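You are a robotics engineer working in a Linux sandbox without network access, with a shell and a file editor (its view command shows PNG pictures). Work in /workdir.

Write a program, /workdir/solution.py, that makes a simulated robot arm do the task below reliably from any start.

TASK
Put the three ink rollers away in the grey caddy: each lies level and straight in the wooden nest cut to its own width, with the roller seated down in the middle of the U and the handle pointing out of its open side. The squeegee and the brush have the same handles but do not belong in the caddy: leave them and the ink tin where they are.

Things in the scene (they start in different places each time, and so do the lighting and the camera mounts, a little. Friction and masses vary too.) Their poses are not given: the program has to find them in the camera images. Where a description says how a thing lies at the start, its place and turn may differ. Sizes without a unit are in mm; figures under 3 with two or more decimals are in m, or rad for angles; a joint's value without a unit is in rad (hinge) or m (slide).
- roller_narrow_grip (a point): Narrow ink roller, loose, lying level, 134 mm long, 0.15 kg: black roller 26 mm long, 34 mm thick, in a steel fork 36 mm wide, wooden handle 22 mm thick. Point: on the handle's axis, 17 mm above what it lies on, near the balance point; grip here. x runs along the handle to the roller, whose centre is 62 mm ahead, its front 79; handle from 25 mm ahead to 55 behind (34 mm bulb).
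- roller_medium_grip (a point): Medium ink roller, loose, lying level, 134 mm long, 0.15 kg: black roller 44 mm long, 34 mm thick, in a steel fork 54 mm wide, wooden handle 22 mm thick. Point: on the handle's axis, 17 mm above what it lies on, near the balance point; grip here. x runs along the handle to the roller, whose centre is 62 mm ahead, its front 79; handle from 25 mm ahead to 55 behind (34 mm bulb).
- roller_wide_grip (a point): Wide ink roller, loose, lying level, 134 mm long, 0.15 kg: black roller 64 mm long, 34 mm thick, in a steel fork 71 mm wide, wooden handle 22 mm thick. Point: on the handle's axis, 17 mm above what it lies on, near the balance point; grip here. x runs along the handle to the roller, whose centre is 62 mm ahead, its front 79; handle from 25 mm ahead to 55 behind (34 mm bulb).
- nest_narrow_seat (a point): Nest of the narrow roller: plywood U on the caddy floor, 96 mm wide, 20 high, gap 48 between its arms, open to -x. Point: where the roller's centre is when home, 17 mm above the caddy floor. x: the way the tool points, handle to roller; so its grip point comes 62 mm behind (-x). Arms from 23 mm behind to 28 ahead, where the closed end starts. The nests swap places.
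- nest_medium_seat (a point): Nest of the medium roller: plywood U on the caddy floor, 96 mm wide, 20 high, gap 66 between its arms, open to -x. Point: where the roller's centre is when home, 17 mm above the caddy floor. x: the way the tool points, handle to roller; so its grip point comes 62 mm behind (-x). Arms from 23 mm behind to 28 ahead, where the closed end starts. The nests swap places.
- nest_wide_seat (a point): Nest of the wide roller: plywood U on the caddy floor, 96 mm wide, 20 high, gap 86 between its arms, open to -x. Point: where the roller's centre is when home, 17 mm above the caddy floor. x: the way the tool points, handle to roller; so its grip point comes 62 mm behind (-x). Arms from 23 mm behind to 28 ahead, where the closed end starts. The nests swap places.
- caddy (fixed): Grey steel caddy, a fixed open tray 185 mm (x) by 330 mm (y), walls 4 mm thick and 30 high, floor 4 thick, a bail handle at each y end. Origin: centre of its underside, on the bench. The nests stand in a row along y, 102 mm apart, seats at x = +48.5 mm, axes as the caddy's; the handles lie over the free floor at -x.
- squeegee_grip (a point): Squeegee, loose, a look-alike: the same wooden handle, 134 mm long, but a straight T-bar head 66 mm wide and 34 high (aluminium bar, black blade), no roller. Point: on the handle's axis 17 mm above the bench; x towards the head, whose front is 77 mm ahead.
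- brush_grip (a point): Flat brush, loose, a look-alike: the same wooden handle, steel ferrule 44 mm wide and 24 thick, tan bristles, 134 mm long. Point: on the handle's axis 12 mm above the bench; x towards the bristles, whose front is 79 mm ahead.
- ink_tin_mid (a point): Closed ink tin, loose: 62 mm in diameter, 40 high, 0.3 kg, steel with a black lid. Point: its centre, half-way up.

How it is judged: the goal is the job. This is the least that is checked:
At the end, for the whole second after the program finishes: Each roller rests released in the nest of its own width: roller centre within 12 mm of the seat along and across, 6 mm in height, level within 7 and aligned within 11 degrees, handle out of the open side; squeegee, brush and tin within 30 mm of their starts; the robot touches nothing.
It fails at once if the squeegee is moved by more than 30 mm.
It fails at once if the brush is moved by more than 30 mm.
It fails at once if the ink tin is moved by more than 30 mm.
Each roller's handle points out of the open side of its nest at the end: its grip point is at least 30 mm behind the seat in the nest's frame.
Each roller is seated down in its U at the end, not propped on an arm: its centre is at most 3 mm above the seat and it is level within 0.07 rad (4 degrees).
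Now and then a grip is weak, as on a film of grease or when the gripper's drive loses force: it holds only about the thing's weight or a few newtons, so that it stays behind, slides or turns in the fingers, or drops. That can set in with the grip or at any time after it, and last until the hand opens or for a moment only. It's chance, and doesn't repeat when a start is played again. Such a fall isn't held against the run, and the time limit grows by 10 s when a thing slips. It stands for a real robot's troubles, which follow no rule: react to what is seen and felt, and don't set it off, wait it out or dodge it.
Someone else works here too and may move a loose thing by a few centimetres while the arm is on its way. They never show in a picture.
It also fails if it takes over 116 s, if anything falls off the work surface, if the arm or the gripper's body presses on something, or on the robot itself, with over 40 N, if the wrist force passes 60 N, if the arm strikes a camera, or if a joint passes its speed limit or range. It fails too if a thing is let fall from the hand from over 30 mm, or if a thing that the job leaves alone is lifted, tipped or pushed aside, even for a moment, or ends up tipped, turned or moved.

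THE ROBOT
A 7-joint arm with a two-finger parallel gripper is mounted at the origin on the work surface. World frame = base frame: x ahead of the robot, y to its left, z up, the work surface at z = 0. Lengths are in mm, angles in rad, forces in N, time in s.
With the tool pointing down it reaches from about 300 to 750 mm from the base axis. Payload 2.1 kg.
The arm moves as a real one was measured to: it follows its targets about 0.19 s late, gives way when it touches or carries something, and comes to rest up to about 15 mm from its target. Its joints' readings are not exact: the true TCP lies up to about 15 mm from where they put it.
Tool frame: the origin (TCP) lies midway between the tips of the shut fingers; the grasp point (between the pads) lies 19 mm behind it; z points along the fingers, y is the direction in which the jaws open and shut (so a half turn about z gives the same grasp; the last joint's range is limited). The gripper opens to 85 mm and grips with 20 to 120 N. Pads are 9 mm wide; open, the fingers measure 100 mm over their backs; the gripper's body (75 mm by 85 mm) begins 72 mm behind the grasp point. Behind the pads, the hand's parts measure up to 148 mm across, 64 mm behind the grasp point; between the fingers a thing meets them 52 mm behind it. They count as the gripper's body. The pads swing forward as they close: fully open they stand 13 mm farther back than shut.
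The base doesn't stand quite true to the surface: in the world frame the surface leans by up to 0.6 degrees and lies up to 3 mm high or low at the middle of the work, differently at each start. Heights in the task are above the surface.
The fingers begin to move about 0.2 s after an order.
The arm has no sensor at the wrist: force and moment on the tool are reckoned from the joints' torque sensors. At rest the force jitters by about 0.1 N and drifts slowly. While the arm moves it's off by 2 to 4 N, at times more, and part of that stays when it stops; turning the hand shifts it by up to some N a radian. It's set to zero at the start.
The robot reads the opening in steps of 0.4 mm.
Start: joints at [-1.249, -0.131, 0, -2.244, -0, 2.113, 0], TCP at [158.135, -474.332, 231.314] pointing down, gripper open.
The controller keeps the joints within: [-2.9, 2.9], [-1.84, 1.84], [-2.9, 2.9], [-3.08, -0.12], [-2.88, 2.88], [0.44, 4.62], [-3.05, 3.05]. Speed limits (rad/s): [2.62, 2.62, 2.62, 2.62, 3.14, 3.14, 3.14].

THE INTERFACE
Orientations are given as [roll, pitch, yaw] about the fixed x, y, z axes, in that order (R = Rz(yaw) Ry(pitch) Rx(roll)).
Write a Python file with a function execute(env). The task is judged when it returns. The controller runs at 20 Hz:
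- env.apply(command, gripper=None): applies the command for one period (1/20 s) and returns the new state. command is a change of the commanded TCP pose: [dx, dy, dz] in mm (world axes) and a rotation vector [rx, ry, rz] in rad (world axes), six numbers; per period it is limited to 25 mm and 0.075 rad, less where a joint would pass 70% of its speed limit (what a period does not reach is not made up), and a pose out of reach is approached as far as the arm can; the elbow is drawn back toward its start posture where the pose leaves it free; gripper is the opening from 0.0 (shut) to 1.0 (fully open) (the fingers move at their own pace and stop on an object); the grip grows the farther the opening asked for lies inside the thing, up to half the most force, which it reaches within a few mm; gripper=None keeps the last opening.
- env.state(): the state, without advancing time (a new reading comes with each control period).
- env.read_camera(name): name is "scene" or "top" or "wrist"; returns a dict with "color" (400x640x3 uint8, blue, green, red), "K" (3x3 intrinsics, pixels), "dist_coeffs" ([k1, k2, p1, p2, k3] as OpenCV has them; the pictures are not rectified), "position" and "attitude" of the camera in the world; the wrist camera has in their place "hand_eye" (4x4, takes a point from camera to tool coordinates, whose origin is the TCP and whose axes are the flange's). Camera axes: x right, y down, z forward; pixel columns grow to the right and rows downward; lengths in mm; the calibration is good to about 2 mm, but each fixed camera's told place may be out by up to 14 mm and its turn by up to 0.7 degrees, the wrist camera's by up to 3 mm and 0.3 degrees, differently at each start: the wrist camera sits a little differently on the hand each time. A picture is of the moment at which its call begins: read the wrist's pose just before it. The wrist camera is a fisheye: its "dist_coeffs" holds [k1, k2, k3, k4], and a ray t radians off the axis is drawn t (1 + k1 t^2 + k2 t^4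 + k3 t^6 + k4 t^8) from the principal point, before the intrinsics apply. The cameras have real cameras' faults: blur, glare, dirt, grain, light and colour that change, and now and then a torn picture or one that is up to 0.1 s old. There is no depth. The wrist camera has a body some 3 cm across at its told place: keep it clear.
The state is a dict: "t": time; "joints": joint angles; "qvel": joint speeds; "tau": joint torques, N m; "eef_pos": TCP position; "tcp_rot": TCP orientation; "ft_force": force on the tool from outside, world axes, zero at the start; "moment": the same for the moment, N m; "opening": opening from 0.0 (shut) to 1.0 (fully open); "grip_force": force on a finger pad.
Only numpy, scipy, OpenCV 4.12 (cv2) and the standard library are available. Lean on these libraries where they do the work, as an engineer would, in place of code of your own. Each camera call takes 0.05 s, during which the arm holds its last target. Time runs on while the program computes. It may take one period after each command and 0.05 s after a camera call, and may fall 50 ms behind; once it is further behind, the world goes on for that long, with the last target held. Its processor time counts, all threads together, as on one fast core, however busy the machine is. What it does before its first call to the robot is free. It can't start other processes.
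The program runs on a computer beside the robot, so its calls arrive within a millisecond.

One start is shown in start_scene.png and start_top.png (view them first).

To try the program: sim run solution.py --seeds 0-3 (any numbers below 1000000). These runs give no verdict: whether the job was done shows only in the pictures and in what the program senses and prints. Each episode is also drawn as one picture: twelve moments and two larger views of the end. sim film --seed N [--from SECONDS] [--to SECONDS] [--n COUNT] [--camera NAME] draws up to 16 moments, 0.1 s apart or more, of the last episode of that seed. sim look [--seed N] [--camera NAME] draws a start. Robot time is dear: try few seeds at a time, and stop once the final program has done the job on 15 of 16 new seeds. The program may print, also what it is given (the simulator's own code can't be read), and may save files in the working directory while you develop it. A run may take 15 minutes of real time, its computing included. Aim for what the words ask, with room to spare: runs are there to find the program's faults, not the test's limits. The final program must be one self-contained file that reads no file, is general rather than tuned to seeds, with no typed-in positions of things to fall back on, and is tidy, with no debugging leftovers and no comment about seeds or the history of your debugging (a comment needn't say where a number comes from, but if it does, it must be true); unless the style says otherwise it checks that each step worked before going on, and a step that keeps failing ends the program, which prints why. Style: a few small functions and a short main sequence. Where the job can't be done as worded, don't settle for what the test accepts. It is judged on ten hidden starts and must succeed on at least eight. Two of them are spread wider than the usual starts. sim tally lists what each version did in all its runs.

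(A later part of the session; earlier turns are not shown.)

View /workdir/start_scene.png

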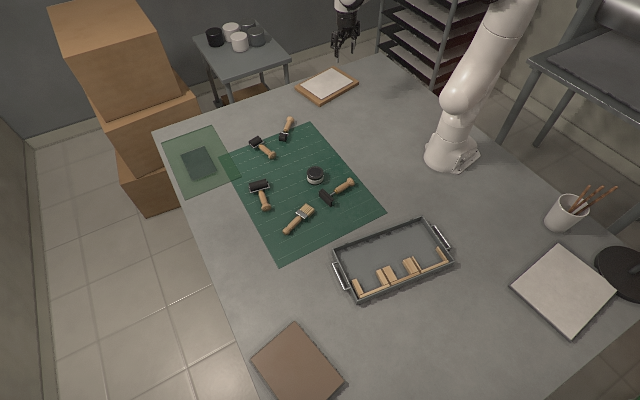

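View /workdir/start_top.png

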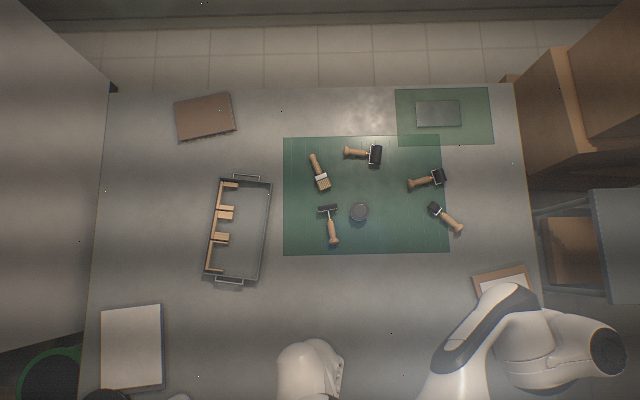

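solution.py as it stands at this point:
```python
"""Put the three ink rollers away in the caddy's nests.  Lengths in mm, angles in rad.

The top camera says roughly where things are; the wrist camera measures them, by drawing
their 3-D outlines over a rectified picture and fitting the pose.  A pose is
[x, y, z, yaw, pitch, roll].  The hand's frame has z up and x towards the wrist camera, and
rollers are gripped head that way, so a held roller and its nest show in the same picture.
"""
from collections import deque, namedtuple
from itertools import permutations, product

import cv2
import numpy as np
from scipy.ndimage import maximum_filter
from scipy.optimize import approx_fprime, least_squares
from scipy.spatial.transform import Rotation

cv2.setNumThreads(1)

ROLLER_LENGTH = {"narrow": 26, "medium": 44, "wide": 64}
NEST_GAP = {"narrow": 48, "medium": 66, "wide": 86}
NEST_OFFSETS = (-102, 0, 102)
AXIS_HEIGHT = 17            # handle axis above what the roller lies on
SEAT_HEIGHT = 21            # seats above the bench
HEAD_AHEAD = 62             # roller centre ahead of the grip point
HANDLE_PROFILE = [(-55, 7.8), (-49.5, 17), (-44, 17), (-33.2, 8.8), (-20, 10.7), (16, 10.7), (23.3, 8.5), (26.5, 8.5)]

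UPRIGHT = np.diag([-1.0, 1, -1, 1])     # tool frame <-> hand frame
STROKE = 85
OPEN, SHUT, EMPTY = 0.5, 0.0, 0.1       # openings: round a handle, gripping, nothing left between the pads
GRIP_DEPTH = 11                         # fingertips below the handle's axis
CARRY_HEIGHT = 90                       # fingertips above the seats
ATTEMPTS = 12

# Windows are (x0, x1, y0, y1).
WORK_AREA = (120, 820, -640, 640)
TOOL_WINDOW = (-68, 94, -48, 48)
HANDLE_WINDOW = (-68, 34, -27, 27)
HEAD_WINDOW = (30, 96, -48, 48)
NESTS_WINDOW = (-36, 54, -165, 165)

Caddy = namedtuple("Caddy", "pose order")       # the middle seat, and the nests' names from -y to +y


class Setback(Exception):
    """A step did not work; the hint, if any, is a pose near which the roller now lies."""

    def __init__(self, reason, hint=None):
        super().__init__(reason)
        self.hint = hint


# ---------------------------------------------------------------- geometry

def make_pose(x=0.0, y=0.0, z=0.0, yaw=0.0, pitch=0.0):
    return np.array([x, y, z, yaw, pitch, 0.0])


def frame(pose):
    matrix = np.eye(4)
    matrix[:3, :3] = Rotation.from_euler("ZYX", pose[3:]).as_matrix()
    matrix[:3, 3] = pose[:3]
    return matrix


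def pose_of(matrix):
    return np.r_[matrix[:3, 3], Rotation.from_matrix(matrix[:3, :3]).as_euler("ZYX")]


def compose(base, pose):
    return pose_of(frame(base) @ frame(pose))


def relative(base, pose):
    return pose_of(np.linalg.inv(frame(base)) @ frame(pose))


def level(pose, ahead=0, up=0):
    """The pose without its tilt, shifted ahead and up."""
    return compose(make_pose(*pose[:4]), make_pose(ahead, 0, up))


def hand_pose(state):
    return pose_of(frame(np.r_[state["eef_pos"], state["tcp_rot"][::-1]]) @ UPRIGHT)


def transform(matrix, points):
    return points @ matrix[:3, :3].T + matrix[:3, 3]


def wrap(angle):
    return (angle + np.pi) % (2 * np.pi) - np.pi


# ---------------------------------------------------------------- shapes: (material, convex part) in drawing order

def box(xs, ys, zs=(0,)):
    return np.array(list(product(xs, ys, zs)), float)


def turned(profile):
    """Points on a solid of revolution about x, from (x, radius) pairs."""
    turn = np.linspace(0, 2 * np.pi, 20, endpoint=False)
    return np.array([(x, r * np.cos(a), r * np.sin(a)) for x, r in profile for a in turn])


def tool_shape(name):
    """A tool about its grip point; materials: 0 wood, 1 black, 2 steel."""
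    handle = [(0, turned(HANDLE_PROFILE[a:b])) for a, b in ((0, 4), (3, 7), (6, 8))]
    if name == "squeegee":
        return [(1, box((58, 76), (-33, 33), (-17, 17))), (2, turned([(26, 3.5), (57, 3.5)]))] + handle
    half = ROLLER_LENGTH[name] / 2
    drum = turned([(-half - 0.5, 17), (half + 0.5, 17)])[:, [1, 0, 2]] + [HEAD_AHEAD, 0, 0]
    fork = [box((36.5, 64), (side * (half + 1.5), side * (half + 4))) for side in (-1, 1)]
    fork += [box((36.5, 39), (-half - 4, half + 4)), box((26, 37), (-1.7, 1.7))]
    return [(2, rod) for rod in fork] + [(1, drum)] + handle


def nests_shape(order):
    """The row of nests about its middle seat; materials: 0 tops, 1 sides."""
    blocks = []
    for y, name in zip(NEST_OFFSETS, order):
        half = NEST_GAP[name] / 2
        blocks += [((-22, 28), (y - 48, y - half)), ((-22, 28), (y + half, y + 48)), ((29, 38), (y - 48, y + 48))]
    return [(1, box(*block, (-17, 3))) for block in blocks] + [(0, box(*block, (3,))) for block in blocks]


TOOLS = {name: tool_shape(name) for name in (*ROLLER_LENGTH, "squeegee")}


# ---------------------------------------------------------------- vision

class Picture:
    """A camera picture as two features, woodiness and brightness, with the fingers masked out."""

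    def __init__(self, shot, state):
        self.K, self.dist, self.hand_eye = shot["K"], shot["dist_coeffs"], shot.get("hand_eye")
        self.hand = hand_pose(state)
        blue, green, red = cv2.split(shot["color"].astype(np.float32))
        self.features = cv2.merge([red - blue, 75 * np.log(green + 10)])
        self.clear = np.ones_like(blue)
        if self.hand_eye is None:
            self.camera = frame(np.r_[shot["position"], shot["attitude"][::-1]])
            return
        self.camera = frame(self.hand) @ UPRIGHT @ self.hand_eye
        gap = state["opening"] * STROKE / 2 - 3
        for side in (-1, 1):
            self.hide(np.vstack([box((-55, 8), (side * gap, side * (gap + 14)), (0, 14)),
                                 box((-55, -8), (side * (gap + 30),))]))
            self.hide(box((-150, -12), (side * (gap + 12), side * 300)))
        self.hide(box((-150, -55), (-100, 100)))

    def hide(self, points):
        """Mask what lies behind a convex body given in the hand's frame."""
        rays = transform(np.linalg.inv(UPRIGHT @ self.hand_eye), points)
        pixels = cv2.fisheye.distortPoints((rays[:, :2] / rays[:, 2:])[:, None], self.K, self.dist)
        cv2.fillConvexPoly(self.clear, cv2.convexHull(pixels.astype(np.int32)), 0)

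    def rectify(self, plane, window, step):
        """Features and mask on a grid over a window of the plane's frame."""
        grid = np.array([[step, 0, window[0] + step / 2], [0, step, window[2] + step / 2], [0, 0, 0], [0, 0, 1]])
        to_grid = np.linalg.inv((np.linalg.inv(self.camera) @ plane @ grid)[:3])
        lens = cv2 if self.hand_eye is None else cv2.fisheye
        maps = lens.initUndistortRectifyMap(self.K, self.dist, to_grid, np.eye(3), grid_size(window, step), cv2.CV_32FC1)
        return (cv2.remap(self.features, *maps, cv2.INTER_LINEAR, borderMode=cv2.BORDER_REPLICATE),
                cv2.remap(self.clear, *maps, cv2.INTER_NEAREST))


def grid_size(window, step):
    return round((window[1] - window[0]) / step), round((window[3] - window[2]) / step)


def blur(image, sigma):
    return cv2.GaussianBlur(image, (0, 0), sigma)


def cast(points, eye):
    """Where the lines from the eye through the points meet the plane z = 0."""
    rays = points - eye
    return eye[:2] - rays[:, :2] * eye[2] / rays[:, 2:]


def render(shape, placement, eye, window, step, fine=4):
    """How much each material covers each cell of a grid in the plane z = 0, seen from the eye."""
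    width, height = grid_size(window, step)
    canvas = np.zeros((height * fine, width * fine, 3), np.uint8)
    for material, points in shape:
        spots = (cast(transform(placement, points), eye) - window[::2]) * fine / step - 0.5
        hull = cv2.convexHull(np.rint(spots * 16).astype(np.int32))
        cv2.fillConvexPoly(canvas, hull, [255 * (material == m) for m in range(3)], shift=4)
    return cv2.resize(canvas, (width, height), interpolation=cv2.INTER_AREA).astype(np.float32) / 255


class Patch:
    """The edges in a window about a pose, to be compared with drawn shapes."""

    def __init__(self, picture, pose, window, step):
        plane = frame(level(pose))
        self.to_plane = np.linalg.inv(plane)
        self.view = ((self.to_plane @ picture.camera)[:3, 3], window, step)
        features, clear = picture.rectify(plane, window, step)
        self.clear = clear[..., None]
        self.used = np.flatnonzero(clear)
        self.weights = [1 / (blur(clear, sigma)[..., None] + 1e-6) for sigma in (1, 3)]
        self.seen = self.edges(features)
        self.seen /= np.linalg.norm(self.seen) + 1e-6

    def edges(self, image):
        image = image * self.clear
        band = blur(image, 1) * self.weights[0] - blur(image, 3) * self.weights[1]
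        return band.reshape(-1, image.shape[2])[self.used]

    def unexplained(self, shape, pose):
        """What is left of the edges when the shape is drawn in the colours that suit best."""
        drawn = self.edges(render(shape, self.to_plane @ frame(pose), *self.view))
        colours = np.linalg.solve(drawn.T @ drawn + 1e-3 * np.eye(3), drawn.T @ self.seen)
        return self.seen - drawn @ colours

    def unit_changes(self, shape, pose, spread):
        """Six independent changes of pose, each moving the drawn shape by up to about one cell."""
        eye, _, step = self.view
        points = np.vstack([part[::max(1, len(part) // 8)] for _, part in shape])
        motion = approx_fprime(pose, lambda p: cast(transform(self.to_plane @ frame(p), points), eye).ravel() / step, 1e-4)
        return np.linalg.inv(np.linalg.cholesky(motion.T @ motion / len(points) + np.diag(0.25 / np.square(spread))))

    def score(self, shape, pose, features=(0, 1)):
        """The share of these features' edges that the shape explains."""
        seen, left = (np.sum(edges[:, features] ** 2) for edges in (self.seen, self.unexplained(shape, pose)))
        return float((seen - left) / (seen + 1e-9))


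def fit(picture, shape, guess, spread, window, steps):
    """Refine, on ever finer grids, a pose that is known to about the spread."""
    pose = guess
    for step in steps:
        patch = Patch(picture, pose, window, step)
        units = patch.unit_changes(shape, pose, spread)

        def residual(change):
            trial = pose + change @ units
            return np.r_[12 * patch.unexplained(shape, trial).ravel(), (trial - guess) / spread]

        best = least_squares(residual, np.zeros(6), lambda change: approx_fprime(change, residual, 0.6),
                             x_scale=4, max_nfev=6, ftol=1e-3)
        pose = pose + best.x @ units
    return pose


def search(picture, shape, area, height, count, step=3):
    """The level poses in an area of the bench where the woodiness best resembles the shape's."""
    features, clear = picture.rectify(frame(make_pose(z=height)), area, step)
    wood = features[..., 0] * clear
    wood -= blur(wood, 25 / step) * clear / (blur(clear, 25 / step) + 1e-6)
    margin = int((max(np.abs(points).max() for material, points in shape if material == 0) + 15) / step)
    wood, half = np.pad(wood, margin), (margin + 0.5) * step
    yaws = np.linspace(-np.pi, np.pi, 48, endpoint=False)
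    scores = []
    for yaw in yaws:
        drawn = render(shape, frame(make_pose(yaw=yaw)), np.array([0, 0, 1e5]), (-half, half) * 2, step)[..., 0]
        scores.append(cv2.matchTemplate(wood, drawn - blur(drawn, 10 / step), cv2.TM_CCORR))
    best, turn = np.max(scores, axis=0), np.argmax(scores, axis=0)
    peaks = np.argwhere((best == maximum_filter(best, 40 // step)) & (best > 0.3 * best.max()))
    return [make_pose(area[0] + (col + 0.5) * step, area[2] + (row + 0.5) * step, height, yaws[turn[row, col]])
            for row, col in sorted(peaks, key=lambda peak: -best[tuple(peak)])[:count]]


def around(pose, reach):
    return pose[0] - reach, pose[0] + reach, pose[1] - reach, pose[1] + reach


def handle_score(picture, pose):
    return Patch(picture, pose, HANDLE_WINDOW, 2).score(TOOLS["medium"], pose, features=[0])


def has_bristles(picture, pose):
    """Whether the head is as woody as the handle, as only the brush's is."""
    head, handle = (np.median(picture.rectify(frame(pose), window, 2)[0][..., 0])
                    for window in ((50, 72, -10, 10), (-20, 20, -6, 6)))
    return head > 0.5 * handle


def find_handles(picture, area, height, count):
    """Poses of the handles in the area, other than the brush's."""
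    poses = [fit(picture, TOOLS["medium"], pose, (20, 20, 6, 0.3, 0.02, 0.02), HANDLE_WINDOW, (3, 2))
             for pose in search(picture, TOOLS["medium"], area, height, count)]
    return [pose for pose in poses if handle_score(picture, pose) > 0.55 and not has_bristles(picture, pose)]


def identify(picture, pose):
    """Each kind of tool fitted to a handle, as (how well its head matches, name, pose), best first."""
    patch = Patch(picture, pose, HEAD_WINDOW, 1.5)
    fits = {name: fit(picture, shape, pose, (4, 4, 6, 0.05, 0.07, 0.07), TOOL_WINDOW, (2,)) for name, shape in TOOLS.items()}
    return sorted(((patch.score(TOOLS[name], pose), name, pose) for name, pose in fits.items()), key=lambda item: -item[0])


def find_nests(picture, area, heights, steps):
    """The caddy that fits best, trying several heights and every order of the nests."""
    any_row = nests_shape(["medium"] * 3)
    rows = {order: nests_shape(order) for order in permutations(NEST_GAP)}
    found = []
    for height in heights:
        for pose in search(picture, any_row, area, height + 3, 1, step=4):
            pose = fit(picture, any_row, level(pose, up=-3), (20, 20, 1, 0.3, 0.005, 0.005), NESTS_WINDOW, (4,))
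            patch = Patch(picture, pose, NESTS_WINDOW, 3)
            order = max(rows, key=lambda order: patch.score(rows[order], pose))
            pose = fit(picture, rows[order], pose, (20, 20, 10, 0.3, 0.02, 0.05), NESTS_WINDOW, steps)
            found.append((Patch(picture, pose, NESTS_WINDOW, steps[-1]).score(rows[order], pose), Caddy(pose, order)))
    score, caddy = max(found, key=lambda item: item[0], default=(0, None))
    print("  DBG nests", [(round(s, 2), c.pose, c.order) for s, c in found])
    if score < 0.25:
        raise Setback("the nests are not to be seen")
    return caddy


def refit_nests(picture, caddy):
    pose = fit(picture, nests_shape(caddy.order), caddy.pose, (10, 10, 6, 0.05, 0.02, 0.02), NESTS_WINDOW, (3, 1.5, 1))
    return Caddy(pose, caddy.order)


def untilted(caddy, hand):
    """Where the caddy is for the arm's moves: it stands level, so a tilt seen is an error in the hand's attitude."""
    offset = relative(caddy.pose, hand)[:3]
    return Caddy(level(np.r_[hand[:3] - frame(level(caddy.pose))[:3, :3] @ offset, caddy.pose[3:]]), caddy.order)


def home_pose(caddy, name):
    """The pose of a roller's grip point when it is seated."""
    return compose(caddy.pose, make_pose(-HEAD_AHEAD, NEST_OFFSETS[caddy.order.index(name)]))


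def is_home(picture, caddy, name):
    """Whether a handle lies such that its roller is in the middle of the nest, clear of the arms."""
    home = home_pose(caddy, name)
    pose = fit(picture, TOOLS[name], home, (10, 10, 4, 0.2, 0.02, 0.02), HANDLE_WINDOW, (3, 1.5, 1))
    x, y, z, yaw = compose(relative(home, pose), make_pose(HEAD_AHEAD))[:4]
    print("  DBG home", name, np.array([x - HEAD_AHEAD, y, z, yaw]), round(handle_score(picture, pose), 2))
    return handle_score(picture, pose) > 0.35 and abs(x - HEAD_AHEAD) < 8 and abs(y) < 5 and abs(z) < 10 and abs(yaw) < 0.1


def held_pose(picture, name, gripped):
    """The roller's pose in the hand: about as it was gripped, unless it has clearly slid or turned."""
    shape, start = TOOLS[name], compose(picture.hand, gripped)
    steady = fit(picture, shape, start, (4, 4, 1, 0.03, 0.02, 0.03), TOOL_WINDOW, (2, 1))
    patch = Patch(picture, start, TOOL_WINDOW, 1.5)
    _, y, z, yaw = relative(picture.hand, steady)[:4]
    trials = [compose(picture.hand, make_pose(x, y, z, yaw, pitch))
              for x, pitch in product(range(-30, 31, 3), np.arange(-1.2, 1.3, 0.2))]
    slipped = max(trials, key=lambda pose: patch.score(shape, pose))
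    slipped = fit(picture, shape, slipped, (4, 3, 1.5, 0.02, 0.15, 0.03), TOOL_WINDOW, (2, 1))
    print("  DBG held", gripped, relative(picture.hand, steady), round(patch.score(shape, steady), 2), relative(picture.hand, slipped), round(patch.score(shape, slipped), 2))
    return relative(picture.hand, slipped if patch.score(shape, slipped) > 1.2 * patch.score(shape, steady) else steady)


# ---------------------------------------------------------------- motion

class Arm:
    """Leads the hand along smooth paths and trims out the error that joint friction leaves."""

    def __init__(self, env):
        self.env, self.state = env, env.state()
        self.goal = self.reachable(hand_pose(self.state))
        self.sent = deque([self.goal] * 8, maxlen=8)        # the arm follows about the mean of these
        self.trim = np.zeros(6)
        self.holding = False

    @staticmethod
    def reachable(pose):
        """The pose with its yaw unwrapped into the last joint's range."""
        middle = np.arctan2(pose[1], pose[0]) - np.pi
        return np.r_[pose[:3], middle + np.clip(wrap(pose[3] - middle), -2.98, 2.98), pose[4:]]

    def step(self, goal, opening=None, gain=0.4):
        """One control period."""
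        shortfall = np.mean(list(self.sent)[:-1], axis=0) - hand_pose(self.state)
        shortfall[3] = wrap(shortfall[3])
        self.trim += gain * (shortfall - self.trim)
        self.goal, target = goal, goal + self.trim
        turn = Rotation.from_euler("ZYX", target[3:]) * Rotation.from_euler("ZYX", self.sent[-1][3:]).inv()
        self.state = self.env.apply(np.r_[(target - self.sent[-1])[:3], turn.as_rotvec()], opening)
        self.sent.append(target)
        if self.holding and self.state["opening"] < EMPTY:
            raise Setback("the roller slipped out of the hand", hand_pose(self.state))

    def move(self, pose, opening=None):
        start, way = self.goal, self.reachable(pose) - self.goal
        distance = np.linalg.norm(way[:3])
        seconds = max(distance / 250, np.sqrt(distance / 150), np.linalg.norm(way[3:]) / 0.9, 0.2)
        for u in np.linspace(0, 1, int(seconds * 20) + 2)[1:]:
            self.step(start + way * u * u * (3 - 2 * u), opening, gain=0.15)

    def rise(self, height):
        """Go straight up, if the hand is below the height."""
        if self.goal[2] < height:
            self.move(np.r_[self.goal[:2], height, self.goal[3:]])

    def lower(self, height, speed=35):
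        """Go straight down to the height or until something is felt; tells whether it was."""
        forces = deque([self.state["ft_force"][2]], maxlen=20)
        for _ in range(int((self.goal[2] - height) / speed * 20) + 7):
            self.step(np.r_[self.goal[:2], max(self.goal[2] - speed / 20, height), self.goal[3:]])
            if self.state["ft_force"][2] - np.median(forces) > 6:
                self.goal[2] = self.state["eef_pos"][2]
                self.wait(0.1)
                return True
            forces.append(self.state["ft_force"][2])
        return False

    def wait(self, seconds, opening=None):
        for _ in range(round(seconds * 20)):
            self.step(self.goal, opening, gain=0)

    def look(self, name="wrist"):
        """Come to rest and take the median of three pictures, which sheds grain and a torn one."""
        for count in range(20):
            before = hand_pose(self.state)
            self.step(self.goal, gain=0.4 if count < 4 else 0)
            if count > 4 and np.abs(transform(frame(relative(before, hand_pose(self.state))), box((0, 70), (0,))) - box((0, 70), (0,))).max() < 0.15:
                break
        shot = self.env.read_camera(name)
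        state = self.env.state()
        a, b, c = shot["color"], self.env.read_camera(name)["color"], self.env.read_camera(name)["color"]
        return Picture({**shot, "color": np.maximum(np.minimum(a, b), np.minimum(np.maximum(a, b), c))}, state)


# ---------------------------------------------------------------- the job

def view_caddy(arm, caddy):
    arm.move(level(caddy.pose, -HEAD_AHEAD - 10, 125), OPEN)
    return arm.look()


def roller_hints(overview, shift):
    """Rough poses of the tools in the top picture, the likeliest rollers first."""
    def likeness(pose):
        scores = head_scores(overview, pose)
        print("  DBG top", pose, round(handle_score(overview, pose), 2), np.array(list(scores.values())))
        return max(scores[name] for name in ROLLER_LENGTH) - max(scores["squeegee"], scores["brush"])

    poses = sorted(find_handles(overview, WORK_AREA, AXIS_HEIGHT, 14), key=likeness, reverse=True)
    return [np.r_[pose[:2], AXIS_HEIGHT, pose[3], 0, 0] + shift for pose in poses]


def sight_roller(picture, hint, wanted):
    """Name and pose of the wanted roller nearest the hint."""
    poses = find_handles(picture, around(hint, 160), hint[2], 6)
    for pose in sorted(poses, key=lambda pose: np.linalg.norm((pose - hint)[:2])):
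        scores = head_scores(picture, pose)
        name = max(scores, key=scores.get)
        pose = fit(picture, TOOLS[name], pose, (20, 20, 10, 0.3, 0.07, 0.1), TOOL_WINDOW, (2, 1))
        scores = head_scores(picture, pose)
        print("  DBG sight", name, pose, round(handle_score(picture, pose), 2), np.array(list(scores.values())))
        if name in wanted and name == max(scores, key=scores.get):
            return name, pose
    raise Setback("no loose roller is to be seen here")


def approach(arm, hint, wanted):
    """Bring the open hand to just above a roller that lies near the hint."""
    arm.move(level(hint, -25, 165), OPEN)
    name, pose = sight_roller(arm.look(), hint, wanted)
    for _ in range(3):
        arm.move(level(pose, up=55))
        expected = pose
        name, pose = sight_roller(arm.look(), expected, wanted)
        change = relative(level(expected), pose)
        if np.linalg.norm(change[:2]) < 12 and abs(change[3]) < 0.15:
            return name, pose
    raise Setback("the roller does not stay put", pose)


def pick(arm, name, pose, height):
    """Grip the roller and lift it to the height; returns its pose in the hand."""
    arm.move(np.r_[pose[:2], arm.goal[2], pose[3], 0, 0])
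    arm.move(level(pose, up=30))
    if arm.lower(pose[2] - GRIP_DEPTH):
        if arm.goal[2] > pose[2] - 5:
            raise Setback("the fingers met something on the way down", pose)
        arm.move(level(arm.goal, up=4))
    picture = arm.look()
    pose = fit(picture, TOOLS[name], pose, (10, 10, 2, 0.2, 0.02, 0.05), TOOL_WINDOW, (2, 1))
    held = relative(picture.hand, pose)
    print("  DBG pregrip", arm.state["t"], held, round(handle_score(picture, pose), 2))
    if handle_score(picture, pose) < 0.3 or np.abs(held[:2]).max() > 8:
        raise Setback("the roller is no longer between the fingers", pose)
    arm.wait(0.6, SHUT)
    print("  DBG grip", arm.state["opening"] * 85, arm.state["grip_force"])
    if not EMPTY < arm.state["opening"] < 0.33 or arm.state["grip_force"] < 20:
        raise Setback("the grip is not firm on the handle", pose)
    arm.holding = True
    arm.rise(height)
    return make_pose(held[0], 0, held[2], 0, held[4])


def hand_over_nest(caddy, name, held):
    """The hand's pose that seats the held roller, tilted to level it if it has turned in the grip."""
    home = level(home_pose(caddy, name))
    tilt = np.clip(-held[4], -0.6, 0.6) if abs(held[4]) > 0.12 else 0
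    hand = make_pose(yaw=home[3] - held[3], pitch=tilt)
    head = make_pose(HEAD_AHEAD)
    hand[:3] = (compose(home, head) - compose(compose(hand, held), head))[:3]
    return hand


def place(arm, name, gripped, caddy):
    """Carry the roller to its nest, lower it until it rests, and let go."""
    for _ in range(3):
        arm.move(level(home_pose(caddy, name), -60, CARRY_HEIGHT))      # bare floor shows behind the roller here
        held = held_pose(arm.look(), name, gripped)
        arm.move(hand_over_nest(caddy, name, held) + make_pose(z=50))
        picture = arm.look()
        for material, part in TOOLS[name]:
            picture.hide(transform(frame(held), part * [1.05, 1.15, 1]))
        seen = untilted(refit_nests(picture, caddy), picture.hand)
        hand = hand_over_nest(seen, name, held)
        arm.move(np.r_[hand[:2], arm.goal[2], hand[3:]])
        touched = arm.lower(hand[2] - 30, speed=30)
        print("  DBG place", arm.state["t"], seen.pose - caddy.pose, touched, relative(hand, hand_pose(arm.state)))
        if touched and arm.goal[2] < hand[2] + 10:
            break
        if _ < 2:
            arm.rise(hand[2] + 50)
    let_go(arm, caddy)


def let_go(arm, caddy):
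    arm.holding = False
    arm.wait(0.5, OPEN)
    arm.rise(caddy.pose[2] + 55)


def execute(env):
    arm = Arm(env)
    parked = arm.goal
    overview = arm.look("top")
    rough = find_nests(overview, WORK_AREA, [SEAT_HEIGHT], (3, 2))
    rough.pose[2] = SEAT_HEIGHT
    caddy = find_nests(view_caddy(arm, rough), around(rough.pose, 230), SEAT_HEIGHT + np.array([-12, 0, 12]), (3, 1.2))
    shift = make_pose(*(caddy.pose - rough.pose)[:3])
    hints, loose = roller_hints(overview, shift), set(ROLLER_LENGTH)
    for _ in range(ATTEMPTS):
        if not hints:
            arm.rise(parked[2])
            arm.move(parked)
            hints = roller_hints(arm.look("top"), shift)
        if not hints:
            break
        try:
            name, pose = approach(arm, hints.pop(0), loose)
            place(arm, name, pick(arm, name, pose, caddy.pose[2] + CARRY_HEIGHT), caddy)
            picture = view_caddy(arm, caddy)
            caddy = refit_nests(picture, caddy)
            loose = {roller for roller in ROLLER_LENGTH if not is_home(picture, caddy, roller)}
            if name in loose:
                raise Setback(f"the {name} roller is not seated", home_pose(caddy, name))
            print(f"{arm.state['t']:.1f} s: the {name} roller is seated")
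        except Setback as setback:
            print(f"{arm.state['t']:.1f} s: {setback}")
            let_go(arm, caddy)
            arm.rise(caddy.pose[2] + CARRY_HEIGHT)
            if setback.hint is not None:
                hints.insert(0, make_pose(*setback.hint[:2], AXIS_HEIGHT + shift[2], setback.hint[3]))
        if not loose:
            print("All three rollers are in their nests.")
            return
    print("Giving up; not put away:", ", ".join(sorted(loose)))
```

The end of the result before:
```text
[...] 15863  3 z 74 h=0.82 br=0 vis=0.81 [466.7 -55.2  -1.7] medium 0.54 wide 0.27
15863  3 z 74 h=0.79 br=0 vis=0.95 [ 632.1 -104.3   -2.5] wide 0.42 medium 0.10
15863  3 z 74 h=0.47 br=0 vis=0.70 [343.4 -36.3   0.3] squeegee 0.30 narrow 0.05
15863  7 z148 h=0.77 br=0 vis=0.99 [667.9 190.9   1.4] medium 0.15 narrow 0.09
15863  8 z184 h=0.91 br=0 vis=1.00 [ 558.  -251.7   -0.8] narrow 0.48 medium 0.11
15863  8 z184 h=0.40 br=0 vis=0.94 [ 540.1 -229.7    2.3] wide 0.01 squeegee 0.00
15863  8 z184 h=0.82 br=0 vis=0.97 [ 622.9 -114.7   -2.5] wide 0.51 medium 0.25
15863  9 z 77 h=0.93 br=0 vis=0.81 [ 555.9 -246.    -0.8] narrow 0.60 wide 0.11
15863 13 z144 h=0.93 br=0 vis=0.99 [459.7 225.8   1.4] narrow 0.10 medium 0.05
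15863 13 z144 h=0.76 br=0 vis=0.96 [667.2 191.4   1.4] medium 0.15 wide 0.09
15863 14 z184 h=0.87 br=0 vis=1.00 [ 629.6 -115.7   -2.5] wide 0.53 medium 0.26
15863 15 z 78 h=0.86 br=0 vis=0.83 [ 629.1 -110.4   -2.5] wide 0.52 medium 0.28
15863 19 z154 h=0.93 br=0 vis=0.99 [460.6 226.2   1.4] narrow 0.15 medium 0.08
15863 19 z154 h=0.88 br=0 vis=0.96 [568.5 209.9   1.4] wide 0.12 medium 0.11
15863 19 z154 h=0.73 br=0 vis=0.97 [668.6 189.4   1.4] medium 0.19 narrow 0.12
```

```bash
cd /workdir; python3 - <<'E'
exec(open('ed.py').read())
sub("def identify","def find_nests",'''def identify(picture, pose, kinds):
    """How well the head at this handle matches the best of the kinds of tool, that kind, and its pose."""
    patch = Patch(picture, pose, HEAD_WINDOW, 1.5)
    fits = {kind: fit(picture, TOOLS[kind], pose, (4, 4, 6, 0.05, 0.07, 0.07), TOOL_WINDOW, (2,)) for kind in kinds}
    scores = {kind: patch.score(TOOLS[kind], fits[kind]) for kind in kinds}
    best = max(scores, key=scores.get)
    print("  DBG id", fits[best], round(handle_score(picture, pose), 2), {k: round(v, 2) for k, v in scores.items()})
    return scores[best], best, fits[best]


''')
rep("return handle_score(picture, pose) > 0.35 and abs(x - HEAD_AHEAD) < 8","return handle_score(picture, pose) > 0.4 and abs(x - HEAD_AHEAD) < 8")
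rep("if handle_score(picture, pose) < 0.3 or","if handle_score(picture, pose) < 0.4 or")
rep("def is_home(",'''def head_in_caddy(caddy, pose):
    x, y = relative(caddy.pose, level(pose, HEAD_AHEAD))[:2]
    return -150 < x < 55 and abs(y) < 175


def is_home(''')
sub("    @staticmethod","    def step(",'''    def reachable(self, pose):
        """The pose with its yaw in the last joint's range; near the middle of the gap, on the side the hand is on."""
        middle = np.arctan2(pose[1], pose[0]) - np.pi
        turn = wrap(pose[3] - middle)
        if abs(turn) > 3.09:
            turn = np.copysign(turn, self.goal[3] - middle)
        return np.r_[pose[:3], middle + np.clip(turn, -2.98, 2.98), pose[4:]]

''')
rep("        self.goal = self.reachable(hand_pose(self.state))","        self.goal = hand_pose(self.state)\n        self.goal = self.reachable(self.goal)")
sub("            before = hand_pose(self.state)\n","                break",'''            self.step(self.goal, gain=0.4 if count < 4 else 0)
            if count > 4 and np.abs(self.state["qvel"]).max() < 0.015:
''')
rep("CARRY_HEIGHT = 90 ","CARRY_HEIGHT = 75 ")
rep("ATTEMPTS = 12\n","ATTEMPTS = 12\n")
sub("def view_caddy","def pick(",'''class Progress:
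    """The caddy, and which rollers have been picked up and which are seated."""

    def __init__(self, caddy):
        self.caddy, self.picked, self.seated = caddy, set(), set()

    def kinds(self, pose):
        """What an unseated tool lying here can be.  Heads are hard to tell apart among the nests."""
        if any(np.linalg.norm((home_pose(self.caddy, name) - pose)[:2]) < 30 for name in self.seated):
            return []
        return sorted((self.picked if head_in_caddy(self.caddy, pose) else set(TOOLS)) - self.seated)


def view_caddy(arm, caddy):
    arm.move(level(caddy.pose, -HEAD_AHEAD - 10, 125), OPEN)
    return arm.look()


def locate_caddy(arm, overview):
    """The caddy, and the shift from where the top camera puts things to where the arm finds them."""
    rough = find_nests(overview, WORK_AREA, [SEAT_HEIGHT], (3, 2))
    rough.pose[2] = SEAT_HEIGHT
    caddy = find_nests(view_caddy(arm, rough), around(rough.pose, 230), SEAT_HEIGHT + np.array([-12, 0, 12]), (3, 1.2))
    return caddy, make_pose(*(caddy.pose - rough.pose)[:3])


def roller_hints(overview, shift, progress):
    """Rough poses of the unseated tools in the top picture, the likeliest rollers first."""
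    ranked = []
    for pose in find_handles(overview, WORK_AREA, AXIS_HEIGHT, 14):
        hint = make_pose(*pose[:2], AXIS_HEIGHT, pose[3]) + shift
        if progress.kinds(hint):
            score, kind, _ = identify(overview, pose, progress.kinds(hint))
            ranked.append((-score if kind in ROLLER_LENGTH else score, hint))
    return [hint for _, hint in sorted(ranked, key=lambda item: item[0])]


def sight_roller(picture, hint, progress, least_score):
    """Name and pose of the unseated roller nearest the hint."""
    poses = find_handles(picture, around(hint, 180), hint[2], 7)
    for pose in sorted(poses, key=lambda pose: np.linalg.norm((pose - hint)[:2])):
        if progress.kinds(pose):
            score, name, pose = identify(picture, pose, progress.kinds(pose))
            if name in ROLLER_LENGTH and (score > least_score or head_in_caddy(progress.caddy, pose)):
                return name, fit(picture, TOOLS[name], pose, (10, 10, 10, 0.1, 0.07, 0.07), TOOL_WINDOW, (1.5, 1))
    raise Setback("no loose roller is to be seen here")


def approach(arm, hint, progress):
    """Bring the open hand to just above a roller that lies near the hint."""
    arm.move(level(hint, -15, 185), OPEN)
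    _, pose = sight_roller(arm.look(), hint, progress, least_score=0)
    for _ in range(3):
        expected = level(pose)
        arm.move(level(expected, up=55))
        name, pose = sight_roller(arm.look(), expected, progress, least_score=0.15)
        change = relative(expected, pose)
        if np.linalg.norm(change[:2]) < 15 and abs(change[3]) < 0.15:
            return name, pose
        arm.rise(pose[2] + 55)
    raise Setback("the roller does not stay put", pose)


''')
sub("def place(","def let_go",'''def set_down(arm, name, gripped, caddy):
    """Carry the roller to its nest and lower it until it rests; tells whether that is on the floor."""
    arm.rise(caddy.pose[2] + CARRY_HEIGHT)
    arm.move(level(home_pose(caddy, name), -60, CARRY_HEIGHT))      # bare floor shows behind the roller here
    held = held_pose(arm.look(), name, gripped)
    arm.move(hand_over_nest(caddy, name, held) + make_pose(z=50))
    picture = arm.look()
    for _, part in TOOLS[name]:
        picture.hide(transform(frame(held), part * [1.05, 1.15, 1]))
    hand = hand_over_nest(untilted(refit_nests(picture, caddy), picture.hand), name, held)
    arm.move(np.r_[hand[:2], arm.goal[2], hand[3:]])
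    touched = arm.lower(hand[2] - 40, speed=30)
    print("  DBG place", arm.state["t"], touched, relative(hand, hand_pose(arm.state)))
    return touched and arm.goal[2] < hand[2] + 10


''')
rep('''def pick(arm, name, pose, height):
    """Grip the roller and lift it to the height; returns its pose in the hand."""''','''def grip(arm, name, pose):
    """Grip the roller's handle; returns its pose in the hand."""''')
rep("    arm.rise(height)\n","")
s=s[:s.index("def execute")]+'''def put_away(arm, hint, progress):
    """Take a roller from near the hint to its nest, then see which rollers are seated."""
    name, pose = approach(arm, hint, progress)
    gripped = grip(arm, name, pose)
    progress.picked.add(name)
    if not set_down(arm, name, gripped, progress.caddy):
        set_down(arm, name, gripped, progress.caddy)
    let_go(arm, progress.caddy)
    picture = view_caddy(arm, progress.caddy)
    progress.caddy = refit_nests(picture, progress.caddy)
    expected = progress.seated | {name}
    progress.seated = {roller for roller in expected if is_home(picture, progress.caddy, roller)}
    for roller in expected - progress.seated:
        raise Setback(f"the {roller} roller is not seated", home_pose(progress.caddy, roller))
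    print(f"{arm.state['t']:.1f} s: the {name} roller is seated")


def execute(env):
    arm = Arm(env)
    parked = arm.goal
    overview = arm.look("top")
    try:
        caddy, shift = locate_caddy(arm, overview)
    except Setback as setback:
        print("Giving up:", setback)
        return
    progress = Progress(caddy)
    hints = roller_hints(overview, shift, progress)
    for _ in range(ATTEMPTS):
        if not hints:
            arm.move(parked)
            hints = roller_hints(arm.look("top"), shift, progress)
        if not hints:
            print("No more rollers are to be seen.")
            break
        try:
            put_away(arm, hints.pop(0), progress)
        except Setback as setback:
            print(f"{arm.state['t']:.1f} s: {setback}")
            let_go(arm, caddy)
            if setback.hint is not None:
                hints.insert(0, make_pose(*setback.hint[:2], AXIS_HEIGHT + shift[2], setback.hint[3]))
        if progress.seated == set(ROLLER_LENGTH):
            print("All three rollers are in their nests.")
            return
    print("Giving up; not put away:", ", ".join(sorted(set(ROLLER_LENGTH) - progress.seated)))
'''
rep("    arm.rise(caddy.pose[2] + 55)","    arm.rise(caddy.pose[2] + 60)")
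save()
E
python3 - <<'E'
import pickle,glob,numpy as np
for f in glob.glob('/workdir/d/r16*'):
    rec,log=pickle.load(open(f,'rb'))
    d=[((s['joints'][6]-(np.arctan2(s['eef_pos'][1],s['eef_pos'][0])-s['tcp_rot'][2]))+np.pi)%(2*np.pi)-np.pi for c,s in rec[1:]]
    print(np.round(np.abs(d).max(),3),max(abs(l[2]['joints'][6]) for l in log).round(2),np.round([np.abs(s['qvel']).max() for c,s in rec[1:]],3))
E
cat > fault1.py <<'E'

# dev-only: own mistakes, to exercise the recovery paths
_hon=hand_over_nest;_grip=grip;_n=[0]
def hand_over_nest(caddy,name,held):
    h=_hon(caddy,name,held)
    if _n[0]==1: h=compose(h,make_pose(0,11,0,0.12))
    return h
def grip(arm,name,pose):
    _n[0]+=1
    if _n[0]!=3: return _grip(arm,name,pose)
    h=level(pose,up=40);h[4]=0.45;arm.move(h);h=compose(h-make_pose(z=40),make_pose(z=-9));arm.move(np.r_[h[:2],arm.goal[2],h[3:]]);arm.lower(h[2]);arm.wait(.6,SHUT);arm.holding=True
    print('tilted grip',relative(hand_pose(arm.state),pose))
    return make_pose(0,0,11)
E
cat solution.py fault1.py recorder.py > dev.py; sim run dev.py --seeds 7
```

```text
0.105 2.99 [0.137 0.011 0.016 0.002 0.002 0.002 0.005 0.044 0.033 0.002 0.027 0.012
 0.011 0.002 0.001 0.035 0.03  0.009 0.036 0.248 0.007 0.002 0.005 0.071
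 0.026 0.006]
0.102 2.92 [0.152 0.036 0.002 0.004 0.015 0.001 0.004 0.081 0.04  0.013 0.053 0.031
 0.003 0.018 0.002 0.006 0.011 0.003 0.008]
0.114 2.03 [0.142 0.006 0.002 0.004 0.027 0.002 0.005 0.046 0.023 0.008 0.033 0.039
 0.009 0.085 0.054 0.017 0.07  0.032 0.002]
0.114 2.4 [0.296 0.008 0.001 0.002 0.1   0.094 0.007 0.03  0.018 0.004 0.038 0.048
 0.005 0.015 0.008 0.001 0.008 0.002 0.002]
seed 7: ran (89.53 s, 6.33 s of it while the program computed)
  peaks (forces smoothed over 0.04 s; joint_speed as a share of its limit): {'wrist_N': 10.09, 'joint_speed': 0.64}
  printed:
      DBG nests [(0.67, array([578.06, 202.36,  26.37,   1.43,   0.  ,  -0.01]), ('medium', 'wide', 'narrow'))]
      DBG nests [(0.6, array([592.39, 194.56,  25.26,   1.43,   0.  ,  -0.02]), ('medium', 'wide', 'narrow')), (0.65, array([592.12, 194.4 ,  27.1 ,   1.43,   0.  ,  -0.03]), ('medium', 'wide', 'narrow')), (0.64, array([592.17, 194.44,  26.86,   1.43,   0.01,  -0.04]), ('medium', 'wide', 'narrow'))]
      DBG id [ 466.4  -192.01   13.3    -0.75    0.07    0.09] 0.77 {'medium': 0.14, 'narrow': 0.09, 'squeegee': 0.01, 'wide': 0.57}
      DBG id [ 429.73 -363.01   13.22    0.21   -0.01   -0.01] 0.83 {'medium': 0.03, 'narrow': 0.04, 'squeegee': 0.32, 'wide': 0.1}
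      DBG id [ 606.55 -363.17   13.07   -2.47    0.04    0.02] 0.79 {'medium': 0.14, 'narrow': 0.31, 'squeegee': 0.01, 'wide': 0.11}
      DBG id [572.53 -81.9   12.79  -1.88   0.04   0.05] 0.78 {'medium': 0.52, 'narrow': 0.17, 'squeegee': 0.01, 'wide': 0.24}
      DBG id [ 469.03 -203.61   20.41   -0.77   -0.02    0.04] 0.88 {'medium': 0.36, 'narrow': 0.23, 'squeegee': 0.04, 'wide': 0.64}
      DBG id [ 468.5  -197.4    18.9    -0.77    0.01    0.02] 0.87 {'medium': 0.15, 'narrow': 0.1, 'squeegee': 0.01, 'wide': 0.55}
      DBG pregrip 16.975 [-2.76  1.52 12.6   0.    0.02  0.03] 0.88
      DBG grip 18.130679156908663 59.080687877722085
      DBG held [-2.76  0.   12.6   0.    0.02  0.  ] [-1.85  0.84 11.9  -0.    0.02  0.  ] 0.58 [-2.14  0.39 11.26  0.    0.   -0.01] 0.54
      DBG place 27.5833 True [ 0.27 -0.95  7.54  0.   -0.   -0.  ]
      DBG home wide [-0.31 11.2  -0.62  0.11] 0.91
    29.8 s: the wide roller is not seated
      DBG id [579.81 130.57  24.57   1.54   0.01   0.02] 0.9 {'wide': 0.15}
      DBG id [576.89 135.02  28.03   1.55   0.01   0.01] 0.9 {'wide': 0.13}
      DBG pregrip 36.1833 [ 0.79  2.16 11.45  0.01 -0.01  0.12] 0.82
      DBG grip 18.130679156908663 58.709948988980614
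      DBG held [ 0.79  0.   11.45  0.   -0.01  0.  ] [ 1.38 -0.9  11.52  0.01 -0.02  0.03] 0.5 [ 1.44 -1.01 11.5   0.02 -0.04  0.04] 0.5
      DBG place 43.1417 True [ 0.94 -0.99  3.18 -0.   -0.   -0.  ]
      DBG home wide [ 1.47 -0.2   0.23 -0.06] 0.9
    45.5 s: the wide roller is seated
      DBG id [579.93 -94.47  22.32  -1.9   -0.01   0.02] 0.84 {'medium': 0.43, 'narrow': 0.14, 'squeegee': 0.02}
      DBG id [578.34 -88.38  20.95  -1.89   0.01   0.02] 0.85 {'medium': 0.28, 'narrow': 0.09, 'squeegee': 0.04}
    tilted grip [ 0.79 -2.04  8.29  0.   -0.45  0.02]
      DBG held [ 0.  0. 11.  0.  0.  0.] [ 4.08  0.35 10.78 -0.01  0.    0.  ] 0.14 [ 4.28  1.01  9.29  0.   -0.45  0.01] 0.23
      DBG place 64.5167 True [-3.36  1.48  5.56 -0.    0.   -0.  ]
      DBG home wide [ 1.59 -0.31  0.39 -0.06] 0.89
      DBG home medium [-0.77  1.45  0.1  -0.03] 0.84
    67.6 s: the medium roller is seated
      DBG id [ 604.4  -379.81   22.06   -2.48    0.02    0.06] 0.87 {'narrow': 0.46, 'squeegee': 0.01}
      DBG id [ 605.2  -373.83   20.7    -2.47    0.      0.02] 0.88 {'narrow': 0.42, 'squeegee': 0.01}
      DBG pregrip 75.7333 [-1.47 -3.07 11.59  0.    0.03  0.05] 0.83
      DBG grip 18.130679156908663 59.387322159600444
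      DBG held [-1.47  0.   11.59  0.    0.03  0.  ] [-0.49  0.68 11.36  0.04  0.03  0.03] 0.42 [-0.67  0.31 10.63  0.04  0.02  0.02] 0.42
      DBG place 85.1167 True [ 0.22 -0.35 -1.24 -0.   -0.   -0.  ]
      DBG home wide [ 1.34 -0.66 -0.34 -0.07] 0.91
      DBG home narrow [-0.99  1.2  -0.26 -0.  ] 0.91
      DBG home medium [-0.95  1.45  0.6  -0.03] 0.84
    87.7 s: the narrow roller is seated
    All three rollers are in their nests.
    d/r16603_24960.pkl
seed 7 drawn, picture: /workdir/pics/film_9_7.png
1 run
```

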